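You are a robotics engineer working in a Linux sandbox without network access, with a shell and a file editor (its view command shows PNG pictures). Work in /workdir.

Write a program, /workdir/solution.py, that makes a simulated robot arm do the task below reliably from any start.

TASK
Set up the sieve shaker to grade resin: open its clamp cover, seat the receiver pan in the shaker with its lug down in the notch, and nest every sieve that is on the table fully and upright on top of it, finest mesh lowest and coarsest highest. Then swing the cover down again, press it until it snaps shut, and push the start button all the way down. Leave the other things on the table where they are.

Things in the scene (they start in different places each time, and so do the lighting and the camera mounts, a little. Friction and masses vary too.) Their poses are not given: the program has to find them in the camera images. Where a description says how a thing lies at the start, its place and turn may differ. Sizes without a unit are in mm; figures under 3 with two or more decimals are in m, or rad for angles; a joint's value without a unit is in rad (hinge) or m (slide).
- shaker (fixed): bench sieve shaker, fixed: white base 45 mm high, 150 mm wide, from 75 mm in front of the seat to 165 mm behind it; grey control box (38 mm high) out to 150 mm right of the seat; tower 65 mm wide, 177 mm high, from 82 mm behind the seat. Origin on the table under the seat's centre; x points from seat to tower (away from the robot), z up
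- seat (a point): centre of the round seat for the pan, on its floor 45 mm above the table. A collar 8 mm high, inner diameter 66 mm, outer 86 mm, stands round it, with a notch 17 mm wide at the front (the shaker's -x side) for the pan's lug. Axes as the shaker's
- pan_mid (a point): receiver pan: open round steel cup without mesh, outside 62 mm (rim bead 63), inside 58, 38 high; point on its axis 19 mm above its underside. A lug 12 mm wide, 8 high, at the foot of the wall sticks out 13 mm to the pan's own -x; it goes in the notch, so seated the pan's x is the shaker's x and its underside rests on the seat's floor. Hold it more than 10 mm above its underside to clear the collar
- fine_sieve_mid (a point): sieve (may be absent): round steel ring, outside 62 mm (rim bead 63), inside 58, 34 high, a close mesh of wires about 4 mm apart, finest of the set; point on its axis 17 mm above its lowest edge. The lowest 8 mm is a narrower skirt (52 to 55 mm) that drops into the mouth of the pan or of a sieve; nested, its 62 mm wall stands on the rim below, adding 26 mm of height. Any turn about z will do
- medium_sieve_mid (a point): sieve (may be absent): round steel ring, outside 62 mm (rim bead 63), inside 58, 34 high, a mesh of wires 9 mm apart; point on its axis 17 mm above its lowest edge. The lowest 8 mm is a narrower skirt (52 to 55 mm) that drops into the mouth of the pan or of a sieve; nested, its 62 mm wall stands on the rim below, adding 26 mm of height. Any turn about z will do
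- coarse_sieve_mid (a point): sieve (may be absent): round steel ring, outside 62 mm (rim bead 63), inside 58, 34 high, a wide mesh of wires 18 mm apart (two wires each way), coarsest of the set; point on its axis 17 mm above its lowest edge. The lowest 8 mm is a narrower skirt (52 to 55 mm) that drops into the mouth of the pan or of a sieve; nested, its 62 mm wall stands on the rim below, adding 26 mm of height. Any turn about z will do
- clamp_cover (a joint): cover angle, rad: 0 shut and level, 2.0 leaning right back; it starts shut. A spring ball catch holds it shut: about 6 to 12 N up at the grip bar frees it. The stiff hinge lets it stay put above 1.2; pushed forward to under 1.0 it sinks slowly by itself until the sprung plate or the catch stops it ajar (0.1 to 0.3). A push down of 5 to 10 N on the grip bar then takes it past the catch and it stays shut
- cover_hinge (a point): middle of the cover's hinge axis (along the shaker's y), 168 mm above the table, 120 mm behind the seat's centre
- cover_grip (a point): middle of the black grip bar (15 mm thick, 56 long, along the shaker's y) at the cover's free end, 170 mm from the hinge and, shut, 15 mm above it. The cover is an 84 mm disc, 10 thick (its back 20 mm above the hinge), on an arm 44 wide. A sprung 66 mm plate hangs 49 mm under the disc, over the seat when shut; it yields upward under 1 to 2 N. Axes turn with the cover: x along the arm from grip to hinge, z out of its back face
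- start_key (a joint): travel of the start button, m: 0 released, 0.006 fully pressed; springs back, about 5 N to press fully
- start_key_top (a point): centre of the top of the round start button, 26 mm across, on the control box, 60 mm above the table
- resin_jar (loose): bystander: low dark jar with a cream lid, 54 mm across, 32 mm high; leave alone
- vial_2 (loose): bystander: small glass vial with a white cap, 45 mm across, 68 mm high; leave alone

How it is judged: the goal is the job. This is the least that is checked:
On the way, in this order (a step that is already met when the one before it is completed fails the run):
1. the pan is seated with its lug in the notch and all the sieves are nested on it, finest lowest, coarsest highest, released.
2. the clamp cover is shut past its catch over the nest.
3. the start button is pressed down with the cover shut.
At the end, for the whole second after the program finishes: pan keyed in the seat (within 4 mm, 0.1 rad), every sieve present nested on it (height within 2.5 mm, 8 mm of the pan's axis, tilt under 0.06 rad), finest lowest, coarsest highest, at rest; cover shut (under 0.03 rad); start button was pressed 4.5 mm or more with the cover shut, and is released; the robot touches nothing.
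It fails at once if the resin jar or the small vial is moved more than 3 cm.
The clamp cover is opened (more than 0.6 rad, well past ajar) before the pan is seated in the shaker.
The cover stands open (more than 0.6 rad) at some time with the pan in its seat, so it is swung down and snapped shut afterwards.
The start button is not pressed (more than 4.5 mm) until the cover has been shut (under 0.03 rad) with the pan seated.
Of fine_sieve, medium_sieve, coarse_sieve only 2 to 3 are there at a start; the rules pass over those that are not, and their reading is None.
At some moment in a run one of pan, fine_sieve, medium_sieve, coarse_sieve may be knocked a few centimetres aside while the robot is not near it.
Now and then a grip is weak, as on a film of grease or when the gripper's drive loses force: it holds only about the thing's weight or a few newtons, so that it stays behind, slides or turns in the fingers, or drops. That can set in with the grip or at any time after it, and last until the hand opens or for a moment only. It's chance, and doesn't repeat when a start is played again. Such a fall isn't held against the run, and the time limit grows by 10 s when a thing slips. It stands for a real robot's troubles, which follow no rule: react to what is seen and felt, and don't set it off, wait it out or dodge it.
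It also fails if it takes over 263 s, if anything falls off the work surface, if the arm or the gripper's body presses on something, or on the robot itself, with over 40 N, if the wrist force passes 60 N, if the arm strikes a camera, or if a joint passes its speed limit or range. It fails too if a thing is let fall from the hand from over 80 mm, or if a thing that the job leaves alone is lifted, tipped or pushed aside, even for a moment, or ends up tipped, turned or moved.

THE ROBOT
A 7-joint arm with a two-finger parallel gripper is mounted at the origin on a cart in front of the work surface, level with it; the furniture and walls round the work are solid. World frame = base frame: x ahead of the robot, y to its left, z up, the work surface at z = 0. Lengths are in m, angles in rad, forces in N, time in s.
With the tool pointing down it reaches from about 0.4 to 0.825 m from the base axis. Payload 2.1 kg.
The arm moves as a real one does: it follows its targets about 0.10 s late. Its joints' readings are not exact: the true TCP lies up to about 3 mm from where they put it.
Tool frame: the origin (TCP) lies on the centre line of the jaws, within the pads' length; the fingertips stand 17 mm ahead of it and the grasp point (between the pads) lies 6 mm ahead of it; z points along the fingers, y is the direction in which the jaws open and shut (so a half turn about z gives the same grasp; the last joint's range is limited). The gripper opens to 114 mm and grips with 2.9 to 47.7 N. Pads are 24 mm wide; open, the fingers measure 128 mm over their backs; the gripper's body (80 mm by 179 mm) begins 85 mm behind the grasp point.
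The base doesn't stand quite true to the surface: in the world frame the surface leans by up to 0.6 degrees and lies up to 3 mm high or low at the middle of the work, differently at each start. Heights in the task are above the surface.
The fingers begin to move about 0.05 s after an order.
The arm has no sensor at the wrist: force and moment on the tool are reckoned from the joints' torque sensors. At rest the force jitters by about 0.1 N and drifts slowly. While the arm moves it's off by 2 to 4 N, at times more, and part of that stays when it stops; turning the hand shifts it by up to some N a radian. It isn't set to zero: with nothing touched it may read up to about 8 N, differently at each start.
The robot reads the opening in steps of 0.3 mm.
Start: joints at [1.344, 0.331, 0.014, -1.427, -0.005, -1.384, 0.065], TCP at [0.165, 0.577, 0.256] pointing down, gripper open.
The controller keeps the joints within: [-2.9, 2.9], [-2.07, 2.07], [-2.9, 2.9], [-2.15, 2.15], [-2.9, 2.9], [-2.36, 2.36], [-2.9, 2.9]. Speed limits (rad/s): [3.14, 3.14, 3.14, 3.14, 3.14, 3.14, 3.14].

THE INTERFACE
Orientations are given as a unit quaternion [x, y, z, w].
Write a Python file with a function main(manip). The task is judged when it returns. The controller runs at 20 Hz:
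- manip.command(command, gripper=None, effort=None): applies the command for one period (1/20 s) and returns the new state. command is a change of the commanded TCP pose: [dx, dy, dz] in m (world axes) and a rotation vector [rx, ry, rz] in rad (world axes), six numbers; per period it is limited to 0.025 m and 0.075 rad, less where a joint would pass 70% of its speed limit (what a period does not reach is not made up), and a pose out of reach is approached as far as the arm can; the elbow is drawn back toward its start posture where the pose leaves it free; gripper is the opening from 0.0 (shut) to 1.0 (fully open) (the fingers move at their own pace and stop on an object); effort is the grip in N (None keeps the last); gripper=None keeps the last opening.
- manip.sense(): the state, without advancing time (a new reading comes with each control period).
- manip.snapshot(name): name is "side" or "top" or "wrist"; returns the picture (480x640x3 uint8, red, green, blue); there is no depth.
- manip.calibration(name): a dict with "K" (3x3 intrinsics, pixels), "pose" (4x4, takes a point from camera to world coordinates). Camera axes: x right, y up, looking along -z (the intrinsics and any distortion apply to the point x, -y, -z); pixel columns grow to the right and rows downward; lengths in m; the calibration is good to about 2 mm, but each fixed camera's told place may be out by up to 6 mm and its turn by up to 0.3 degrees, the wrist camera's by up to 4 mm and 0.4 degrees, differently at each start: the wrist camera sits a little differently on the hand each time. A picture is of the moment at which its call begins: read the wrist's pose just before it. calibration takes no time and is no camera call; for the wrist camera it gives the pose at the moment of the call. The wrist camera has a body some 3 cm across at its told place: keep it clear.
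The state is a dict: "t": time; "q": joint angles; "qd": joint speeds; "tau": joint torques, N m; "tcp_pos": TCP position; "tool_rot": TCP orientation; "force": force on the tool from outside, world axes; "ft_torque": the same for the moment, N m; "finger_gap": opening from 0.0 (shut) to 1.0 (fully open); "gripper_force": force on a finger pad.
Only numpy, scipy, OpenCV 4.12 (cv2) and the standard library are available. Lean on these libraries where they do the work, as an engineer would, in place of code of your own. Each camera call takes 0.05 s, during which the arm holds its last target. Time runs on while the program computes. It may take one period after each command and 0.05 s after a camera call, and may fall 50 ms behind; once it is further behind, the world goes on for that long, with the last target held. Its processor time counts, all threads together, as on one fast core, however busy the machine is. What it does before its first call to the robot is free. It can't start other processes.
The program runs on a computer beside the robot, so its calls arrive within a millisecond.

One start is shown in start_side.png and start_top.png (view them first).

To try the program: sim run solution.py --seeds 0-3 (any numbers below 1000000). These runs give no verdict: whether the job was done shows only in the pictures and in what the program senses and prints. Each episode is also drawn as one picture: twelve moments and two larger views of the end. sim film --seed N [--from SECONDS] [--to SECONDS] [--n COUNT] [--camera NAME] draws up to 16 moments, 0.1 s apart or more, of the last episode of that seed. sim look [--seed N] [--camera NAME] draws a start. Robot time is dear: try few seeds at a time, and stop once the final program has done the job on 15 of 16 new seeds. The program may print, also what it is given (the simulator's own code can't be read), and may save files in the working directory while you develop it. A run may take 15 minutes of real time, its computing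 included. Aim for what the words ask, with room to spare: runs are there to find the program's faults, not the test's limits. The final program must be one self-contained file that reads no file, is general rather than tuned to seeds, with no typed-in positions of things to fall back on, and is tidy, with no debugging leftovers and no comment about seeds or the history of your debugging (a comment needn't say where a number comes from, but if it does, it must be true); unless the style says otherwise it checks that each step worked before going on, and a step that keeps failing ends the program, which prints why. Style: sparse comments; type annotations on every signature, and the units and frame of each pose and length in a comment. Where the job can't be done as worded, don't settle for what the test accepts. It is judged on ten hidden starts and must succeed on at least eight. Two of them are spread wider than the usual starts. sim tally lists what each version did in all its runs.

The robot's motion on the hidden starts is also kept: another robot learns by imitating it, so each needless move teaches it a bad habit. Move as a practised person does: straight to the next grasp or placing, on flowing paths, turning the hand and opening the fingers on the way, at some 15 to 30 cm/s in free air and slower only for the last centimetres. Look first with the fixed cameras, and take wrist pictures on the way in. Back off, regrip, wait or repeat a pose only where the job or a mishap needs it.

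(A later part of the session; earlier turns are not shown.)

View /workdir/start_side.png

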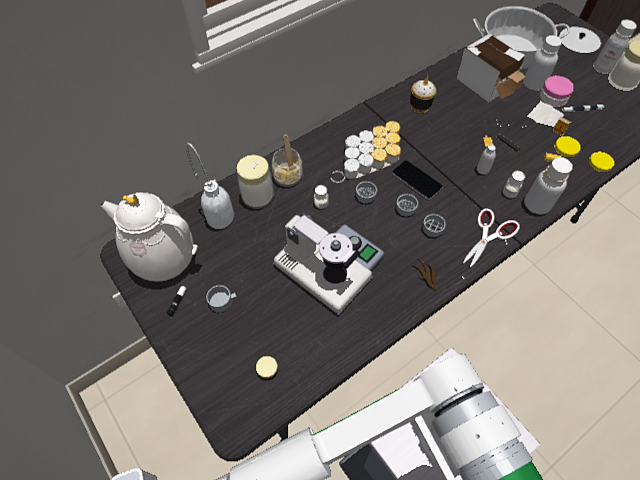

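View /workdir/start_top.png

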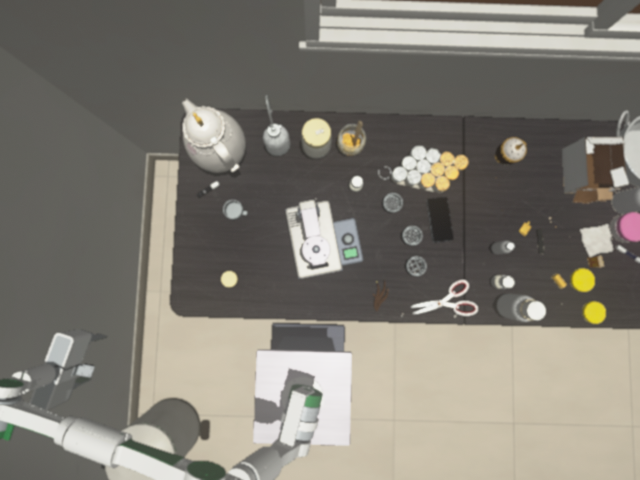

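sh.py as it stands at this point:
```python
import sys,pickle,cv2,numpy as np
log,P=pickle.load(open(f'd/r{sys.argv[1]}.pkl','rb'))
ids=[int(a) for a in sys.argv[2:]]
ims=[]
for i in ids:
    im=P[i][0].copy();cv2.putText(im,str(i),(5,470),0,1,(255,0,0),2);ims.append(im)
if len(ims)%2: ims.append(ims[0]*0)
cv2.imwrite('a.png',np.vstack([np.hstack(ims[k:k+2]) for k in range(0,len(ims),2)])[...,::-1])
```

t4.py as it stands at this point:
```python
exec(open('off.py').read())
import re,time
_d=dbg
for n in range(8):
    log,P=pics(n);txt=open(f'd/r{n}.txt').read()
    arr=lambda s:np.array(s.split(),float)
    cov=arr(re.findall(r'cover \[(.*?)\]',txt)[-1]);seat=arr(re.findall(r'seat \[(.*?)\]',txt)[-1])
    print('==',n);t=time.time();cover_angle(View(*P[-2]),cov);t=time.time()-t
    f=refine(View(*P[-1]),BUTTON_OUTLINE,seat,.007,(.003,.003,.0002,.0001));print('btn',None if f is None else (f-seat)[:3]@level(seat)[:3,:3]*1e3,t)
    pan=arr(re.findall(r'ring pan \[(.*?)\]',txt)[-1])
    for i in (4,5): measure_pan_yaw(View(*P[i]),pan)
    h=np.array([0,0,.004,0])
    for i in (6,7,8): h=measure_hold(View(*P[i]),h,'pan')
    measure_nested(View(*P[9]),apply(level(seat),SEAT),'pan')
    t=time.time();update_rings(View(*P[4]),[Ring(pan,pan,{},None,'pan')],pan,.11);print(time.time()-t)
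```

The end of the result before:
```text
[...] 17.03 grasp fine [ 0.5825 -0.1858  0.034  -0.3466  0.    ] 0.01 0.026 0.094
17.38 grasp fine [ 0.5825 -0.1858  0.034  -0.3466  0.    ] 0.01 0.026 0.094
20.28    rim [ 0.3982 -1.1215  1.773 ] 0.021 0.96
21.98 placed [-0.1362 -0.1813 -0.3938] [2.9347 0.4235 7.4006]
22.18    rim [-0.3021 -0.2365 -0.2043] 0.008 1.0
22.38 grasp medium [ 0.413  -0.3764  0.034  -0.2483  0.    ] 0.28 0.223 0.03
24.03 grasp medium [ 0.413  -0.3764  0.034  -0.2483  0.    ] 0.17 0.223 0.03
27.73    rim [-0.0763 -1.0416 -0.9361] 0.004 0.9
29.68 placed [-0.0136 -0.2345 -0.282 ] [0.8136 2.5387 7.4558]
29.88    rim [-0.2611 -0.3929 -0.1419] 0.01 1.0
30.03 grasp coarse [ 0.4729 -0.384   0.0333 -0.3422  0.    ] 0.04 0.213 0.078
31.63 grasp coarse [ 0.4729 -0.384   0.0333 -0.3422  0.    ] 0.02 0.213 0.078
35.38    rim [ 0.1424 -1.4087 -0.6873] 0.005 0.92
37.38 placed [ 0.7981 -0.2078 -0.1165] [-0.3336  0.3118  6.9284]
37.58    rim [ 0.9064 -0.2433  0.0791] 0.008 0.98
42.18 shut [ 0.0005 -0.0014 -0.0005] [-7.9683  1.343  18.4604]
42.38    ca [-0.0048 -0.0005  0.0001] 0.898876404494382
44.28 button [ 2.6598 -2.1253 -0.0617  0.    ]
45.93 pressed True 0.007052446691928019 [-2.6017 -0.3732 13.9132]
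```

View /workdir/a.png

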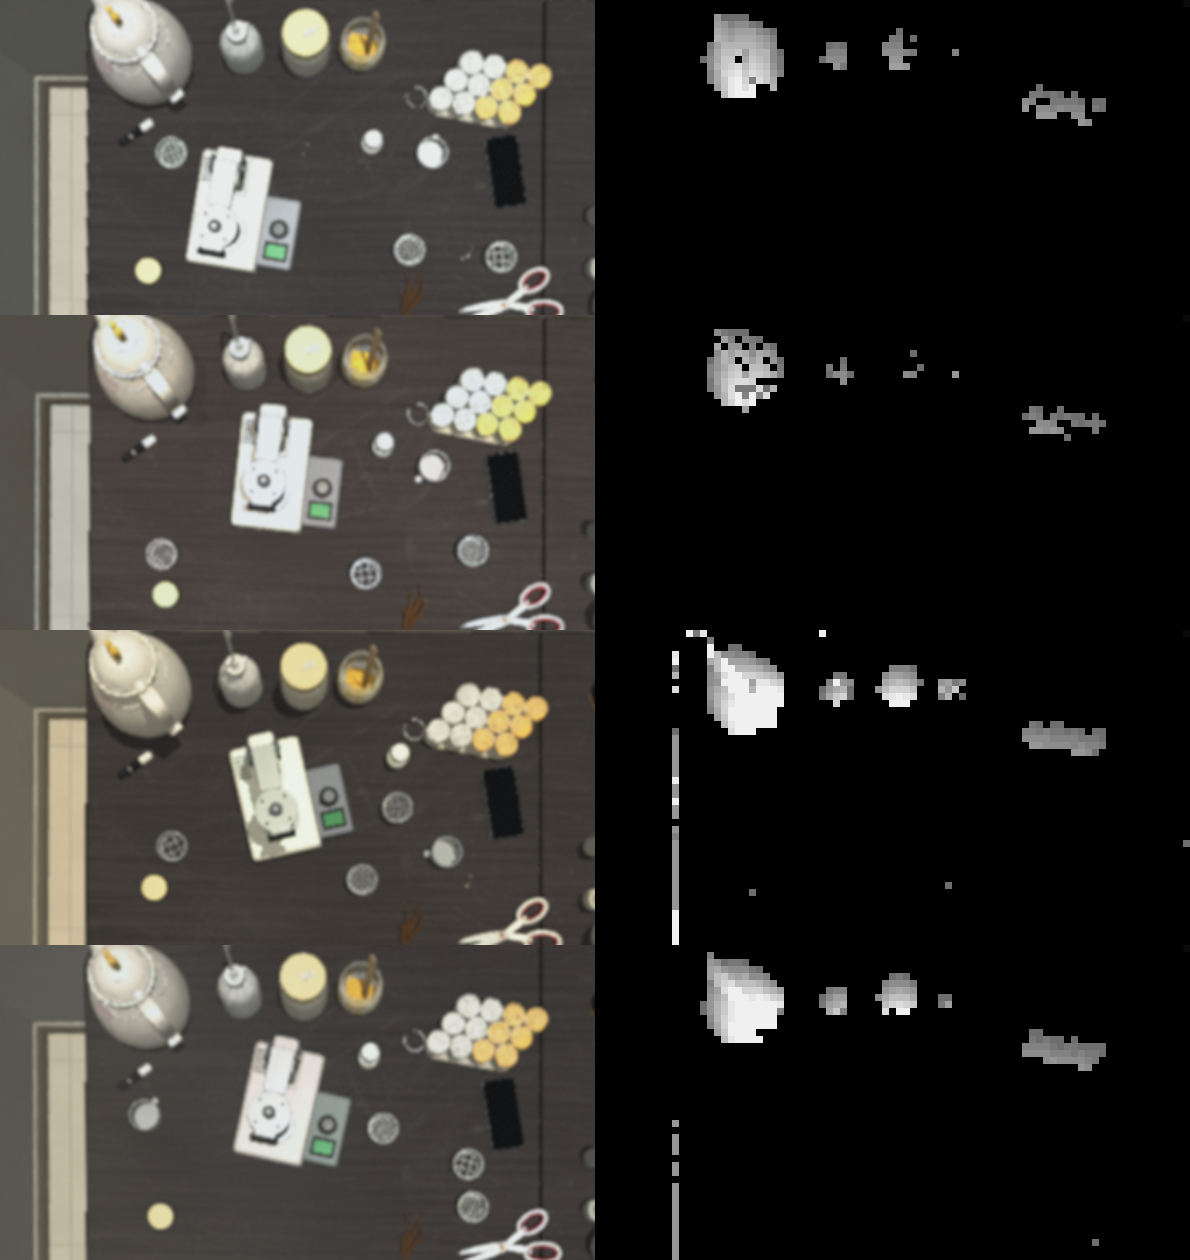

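```bash
cd /workdir; cat > t8.py <<'E'
exec(open('off.py').read())
import re
np.set_printoptions(precision=1,linewidth=250)
for n,ks in eval(sys.argv[1]):
  log,P=pics(n);txt=open(f'd/r{n}.txt').read();C=np.cumsum([l[0][:3] for l in log],0);T=np.array([l[3]['t'] for l in log]);X=np.array([l[3]['tcp_pos'] for l in log]);F=np.array([l[3]['force'] for l in log])
  pl=re.findall(r'([\d.]+) placed \[(.*?)\]',txt)
  for k in ks:
    t=float(pl[k][0]);e=np.array(pl[k][1].split(),float)/1e3;i=np.argmin(abs(T-t));tg=X[i]-e;s=slice(i-36,i+2)
    print(n,k);print(' cx',(C[s,0]-C[i,0])*1e3)
    for j in range(3): print(' ','xyz'[j],(X[s,j]-tg[j])*1e3)
    print(' fz',F[s,2]-F[i-10,2])
E
python3 t8.py "[(18,[0,2]),(15,[0,1]),(12,[0,4]),(19,[0])]"; grep hold d/r18.txt | head -4;  grep hold d/r15.txt | head -4; python3 sh.py 18 8 9 10 11
```

View /workdir/a.png

```text
18 0
 cx [-21.1 -18.1 -15.1 -12.6 -10.7  -9.2  -8.2  -7.7  -7.7  -7.7  -7.5  -7.2  -6.6  -5.8  -4.9  -3.8  -2.7  -1.7  -1.   -0.5  -0.1   0.1   0.1   0.1   0.1   0.1   0.1   0.1   0.1   0.1   0.1   0.1   0.1   0.1   0.    0.    0.    0. ]
  x [-28.4 -25.1 -21.8 -18.6 -15.5 -12.6  -9.5  -8.2  -7.4  -7.2  -7.5  -8.   -8.7  -8.8  -7.7  -6.6  -5.4  -4.2  -3.1  -2.2  -1.4  -0.8  -0.3  -0.1   0.2   0.2   0.2   0.1   0.1   0.3   0.5   0.7   0.9   1.2   1.4   1.3   1.1   1. ]
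  y [-36.8 -30.4 -24.3 -18.1 -11.9  -6.1  -1.7   0.7   2.    2.2   1.5   1.1   0.7   0.4   0.5   0.5   0.5   0.4   0.2   0.1  -0.2  -0.4  -0.8  -1.1  -1.5  -1.3  -0.8  -0.4  -0.1   0.1   0.3   0.5   0.6   0.8   0.8   0.8   0.8   0.8]
  z [33.4 31.9 30.  28.  26.2 24.6 23.4 22.7 22.  21.8 21.7 21.7 21.3 20.7 19.9 18.8 17.5 15.9 14.4 13.2 12.2 11.5 11.  10.8 10.8 10.6 10.3  9.8  9.1  8.4  7.6  6.7  5.9  5.1  4.3  4.   3.7  3.5]
 fz [-0.1 -0.9 -1.9 -1.  -0.3 -1.4 -0.8  0.   0.8  1.3  1.7  1.2  0.8  0.   0.4  0.5  0.5  0.9  1.2  2.4  1.5  1.6  1.1  0.6  0.2 -0.   0.  -0.   0.1 -0.1 -0.2  0.3  1.   0.9  3.   7.3 11.2 12.4]
18 2
 cx [-24.2 -21.5 -18.5 -15.6 -12.6 -10.1  -8.1  -6.6  -5.7  -5.2  -5.2  -5.1  -5.   -4.8  -4.4  -3.9  -3.3  -2.5  -1.8  -1.2  -0.7  -0.3  -0.    0.1   0.1   0.1   0.1   0.1   0.1   0.1   0.1   0.1   0.1   0.    0.    0.    0.    0. ]
  x [-28.8 -26.7 -24.1 -21.4 -18.6 -15.6 -12.7 -10.3  -8.4  -7.1  -6.2  -5.7  -5.4  -5.2  -5.   -4.6  -4.2  -3.7  -3.1  -2.4  -1.8  -1.3  -0.8  -0.5  -0.2  -0.    0.1   0.2   0.4   0.7   1.    1.3   1.6   2.    1.8   1.6   1.3   1.1]
  y [-51.1 -41.9 -34.1 -27.9 -22.6 -17.5 -12.4  -7.9  -4.3  -1.1   1.1   1.6   0.7   0.4   0.1   0.   -0.   -0.    0.    0.   -0.   -0.1  -0.1  -0.2  -0.3  -0.3  -0.4  -0.4  -0.3  -0.2   0.    0.2   0.4   0.6   0.6   0.5   0.6   0.8]
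  z [36.1 35.2 33.9 32.2 30.3 28.3 26.5 24.9 23.7 22.8 22.2 22.  22.  21.9 21.6 21.1 20.2 19.1 17.7 16.1 14.6 13.3 12.3 11.6 11.  10.7 10.3  9.8  9.3  8.6  7.9  7.2  6.4  5.6  4.5  4.2  3.9  3.7]
 fz [-0.  -0.1 -2.2 -1.4  0.2 -2.  -1.7  0.4 -0.4 -0.5 -0.6 -1.2 -1.3 -1.6 -0.8  0.1  0.  -0.6  0.2  1.3  2.1  1.9  0.7  0.4  0.4  0.3  0.   0.2  0.6  0.4  0.4  0.8  0.5 -0.5  1.8  5.5  9.  10.7]
15 0
 cx [-26.5 -23.4 -20.5 -17.8 -15.2 -12.6 -10.4  -8.6  -7.3  -6.4  -6.   -6.   -6.   -5.9  -5.6  -5.2  -4.6  -3.8  -2.9  -2.1  -1.3  -0.8  -0.3  -0.    0.1   0.1   0.2   0.2   0.2   0.2   0.2   0.1   0.1   0.1   0.1   0.    0.    0. ]
  x [-33.8 -30.  -26.5 -23.2 -20.2 -17.5 -15.  -12.6 -10.3  -8.1  -6.2  -5.6  -5.3  -5.9  -6.3  -6.8  -7.3  -6.4  -5.4  -4.4  -3.5  -2.6  -1.9  -1.3  -0.8  -0.5  -0.3  -0.1   0.    0.3   0.6   1.    1.5   1.9   2.2   1.8   1.5   0.9]
  y [-62.7 -53.1 -44.7 -37.3 -31.  -25.5 -20.1 -14.8 -10.   -6.2  -3.3  -1.7  -0.8  -0.2  -0.3  -0.7  -1.1  -1.1  -1.1  -1.   -1.   -0.9  -0.9  -0.9  -0.8  -0.8  -0.8  -0.7  -0.6  -0.6  -0.5  -0.3  -0.2  -0.1  -0.   -0.1  -0.2  -0.2]
  z [36.1 35.1 33.9 32.4 30.7 28.9 27.1 25.4 24.  22.9 22.2 21.7 21.5 21.5 21.4 21.2 20.6 19.7 18.7 17.4 15.8 14.4 13.1 12.1 11.4 11.  10.8 10.6 10.3  9.9  9.5  8.9  8.2  7.5  6.6  5.9  5.4  4.6]
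 fz [-0.4  0.2  0.  -0.7  1.4 -0.2  0.6 -0.1 -0.5 -0.1 -0.6 -0.2 -0.1  0.6  0.5  1.4  1.1  0.8  0.8  1.1  1.6  0.7 -0.3 -0.2 -1.3 -0.9  0.   0.2  0.1  0.6  0.5  0.9  0.6 -0.1  0.2  3.6  7.3  6.4]
15 1
 cx [-0.3 -0.3 -0.3 -0.3 -0.3 -1.3 -2.2 -3.1 -4.1 -5.  -5.8 -5.6 -5.1 -4.5 -3.8 -2.9 -2.  -1.3 -0.7 -0.3  0.   0.1  0.1  0.1  0.1  0.1  0.1  0.1  0.1  0.1  0.1  0.   0.  -0.  -0.  -0.   0.   0. ]
  x [ 1.1  0.5  0.6  0.3  0.4 -1.8 -4.2 -4.9 -4.5 -4.3 -4.9 -5.4 -5.1 -5.  -5.3 -5.8 -4.8 -3.6 -2.3 -0.6  0.6  0.5  0.5  0.5  0.4  0.3  0.2  0.4  0.9  1.3  1.8  2.   1.6  1.3  0.5 -0.5 -0.5 -0.5]
  y [-0.2 -0.2 -0.2 -0.3 -0.3 -0.7 -1.2 -1.5 -1.3 -1.   0.3  0.6  1.   1.   0.7  0.2  0.  -0.1 -0.1 -0.1 -0.1 -0.3 -0.4 -0.2 -0.1 -0.2 -0.   0.  -0.  -0.3 -0.3 -0.3 -0.4 -0.4 -0.6 -0.5 -0.5 -0.5]
  z [ 5.4  4.6  4.8  4.8  5.1  6.4  9.1 12.4 15.9 18.6 21.8 22.3 22.3 22.3 21.7 20.3 18.7 17.  15.3 13.8 12.7 11.8 11.1 10.8 10.5 10.2  9.7  9.2  8.6  8.   7.3  6.5  5.9  5.4  4.4  2.5  2.3  2.3]
 fz [ 6.8  5.8  4.5  2.3 -1.7 -2.4 -3.9 -4.4 -3.  -3.2 -3.3 -3.3 -2.7 -2.9 -3.3 -1.1 -0.5 -0.2 -0.7 -0.2  0.3  0.  -0.2 -0.4 -0.3 -0.1  0.   0.5 -0.3  0.  -0.2  0.7  3.9  5.1  0.6  4.  10.9 12.7]
12 0
 cx [-7.8 -7.8 -7.7 -7.3 -6.7 -6.  -5.1 -4.  -2.9 -2.  -1.3 -0.7 -0.4 -0.2 -0.2 -0.1 -0.1 -0.1 -0.   0.   0.   0.1  0.1  0.1  0.1  0.1  0.1  0.1  0.1  0.1  0.   0.   0.   0.   0.   0.   0.  -0. ]
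  x [-7.7 -7.3 -7.6 -8.  -8.5 -8.4 -7.2 -6.  -4.8 -3.7 -2.9 -2.1 -1.6 -1.2 -1.  -1.  -0.9 -1.  -0.9 -0.8 -0.6 -0.5 -0.2  0.2  0.2  0.2  0.2  0.2  0.2  0.4  0.7  0.7  0.9  0.8  0.8  0.8  1.   1. ]
  y [ 2.8  2.8  1.3  0.5 -0.5 -1.3 -1.9 -2.4 -2.9 -2.9 -2.  -1.2 -0.4  0.4  1.3  2.2  2.8  2.9  2.7  2.2  1.5  0.7 -0.1 -1.1 -1.6 -1.5 -1.  -0.1  0.3  0.4  0.3  0.2  0.2  0.1  0.   0.   0.1  0.1]
  z [21.9 21.6 21.4 21.3 21.  20.4 19.6 18.6 17.2 15.6 14.1 12.8 11.8 11.1 10.7 10.5 10.5 10.5 10.6 10.6 10.6 10.7 10.6 10.4 10.   9.5  8.8  8.   7.2  6.3  5.5  4.8  4.1  2.9  1.8  0.7  0.2  0.1]
 fz [ 0.3  0.   0.  -0.3  0.4  0.3  0.9 -1.1 -0.5  0.4 -0.4 -0.1  0.5  1.2  0.1  0.3  0.1  0.3 -0.6 -1.4 -1.3 -1.8 -0.9 -1.  -1.3 -0.7  0.   0.6  0.6  1.   1.3  3.4 -0.1 -0.7 -1.5  0.1  8.1 11.4]
12 4
 cx [ 18.5   7.6  -1.6  -8.6 -13.3 -15.9 -16.3 -15.2 -13.4 -11.6  -9.8  -8.   -6.2  -4.4  -2.9  -1.7  -0.8  -0.2   0.    0.    0.    0.    0.    0.   -0.   -0.   -0.   -0.   -0.   -0.   -0.   -0.   -0.   -0.   -0.   -0.    0.    0. ]
  x [ 40.5  28.8  17.4   6.6  -3.4  -9.7 -15.1 -14.4 -14.3 -14.7 -14.  -12.1  -9.3  -6.5  -4.2  -2.7  -1.7  -0.7   0.3   0.5   0.9   0.7   0.4   0.2   0.1   0.   -0.1  -0.1  -0.1  -0.1  -0.1  -0.1  -0.1  -0.1  -0.1  -0.1  -0.1  -0.1]
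  y [121.1 115.2 108.9 101.8  93.2  85.   70.9  67.   62.5  55.8  47.5  40.   32.8  25.9  20.1  14.2   8.9   5.    0.5  -0.2  -1.   -0.9  -0.5  -0.3  -0.2  -0.1  -0.   -0.    0.   -0.   -0.   -0.   -0.1  -0.1  -0.1  -0.1  -0.1  -0.1]
  z [22.9 24.  25.1 26.2 27.4 28.2 29.2 28.8 28.4 27.6 26.7 25.8 25.  24.4 23.7 23.2 22.5 21.9 20.9 20.3 19.1 17.4 15.6 14.  12.6 11.3 10.2  9.1  8.1  7.1  6.1  5.1  4.   3.   2.   1.   0.7  0.7]
 fz [-2.5 -1.8 -0.8 -1.4 -0.9 -3.6 -0.9 -1.8  0.2 -1.7 -0.3 -1.8 -1.3 -1.  -1.4 -0.3 -1.5 -0.3 -1.1 -0.7 -1.2 -0.4 -0.1 -0.2 -0.8 -0.4  0.  -1.  -1.3 -1.1 -1.8 -0.5 -0.5 -1.1 -0.4 -0.1  5.4  7.3]
19 0
 cx [-8.6 -8.3 -8.1 -7.9 -7.8 -7.7 -7.7 -7.5 -7.2 -6.6 -5.9 -5.  -3.9 -2.8 -1.9 -1.2 -0.6 -0.3 -0.  -0.   0.   0.   0.   0.   0.  -0.  -0.  -0.  -0.  -0.  -0.  -0.  -0.  -0.  -0.   0.   0.   0. ]
  x [-8.1 -8.1 -8.  -7.8 -7.8 -7.7 -7.7 -7.8 -7.7 -7.5 -7.1 -6.7 -6.1 -5.2 -4.3 -3.5 -2.8 -2.2 -1.6 -1.1 -0.6 -0.2  0.3  0.8  1.1  0.6  0.3  0.1 -0.1 -0.2 -0.2 -0.3 -0.3 -0.3 -0.2 -0.2 -0.2 -0.2]
  y [29.4 21.8 14.4  7.5  3.6  1.2 -0.2 -0.4  0.2  0.9  1.7  2.5  2.8  2.2  1.4  0.8  0.3  0.  -0.2 -0.3 -0.4 -0.4 -0.4 -0.3 -0.2 -0.2 -0.3 -0.3 -0.3 -0.4 -0.4 -0.4 -0.3 -0.3 -0.4 -0.4 -0.4 -0.4]
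  z [29.8 27.9 26.1 24.7 23.5 22.6 22.  21.6 21.4 21.1 20.6 19.9 19.3 18.8 17.6 15.9 14.3 12.9 11.8 11.2 10.9 10.5 10.2  9.5  8.7  7.7  6.7  5.7  4.7  3.7  2.8  1.9  1.   0.2 -0.5 -0.6 -0.6 -0.7]
 fz [-0.8 -1.4 -2.2 -2.2 -2.2 -1.7 -0.8  0.   0.6 -0.6 -1.3 -0.8 -1.5 -2.  -1.  -1.4 -1.  -0.6 -1.2 -2.1 -1.7 -1.9 -2.  -2.1 -2.7 -0.9  0.  -0.3  0.5  0.4 -0.7 -0.9 -0.1  0.5  3.9  4.5  6.4  7.8]
10.40 hold [ 0.0002 -0.0017  0.0047  0.0282] 1.0 1
13.00 hold [-0.0001 -0.0016  0.0045  0.0227] 0.98 1
15.45 hold [-0.0007 -0.0016  0.0036 -0.0659] 0.97 1
17.95 hold [-0.0023 -0.0014  0.0024 -0.1389] 0.9 1
10.61 hold [-0.      0.0028  0.0022  0.0253] 1.0 2
12.21 hold [-0.0002  0.0028  0.0019  0.0212] 0.99 1
13.91 hold [-0.0005  0.0028  0.0019 -0.0106] 0.96 1
16.36 hold [-0.0017  0.0028  0.003  -0.0789] 0.98 1
```

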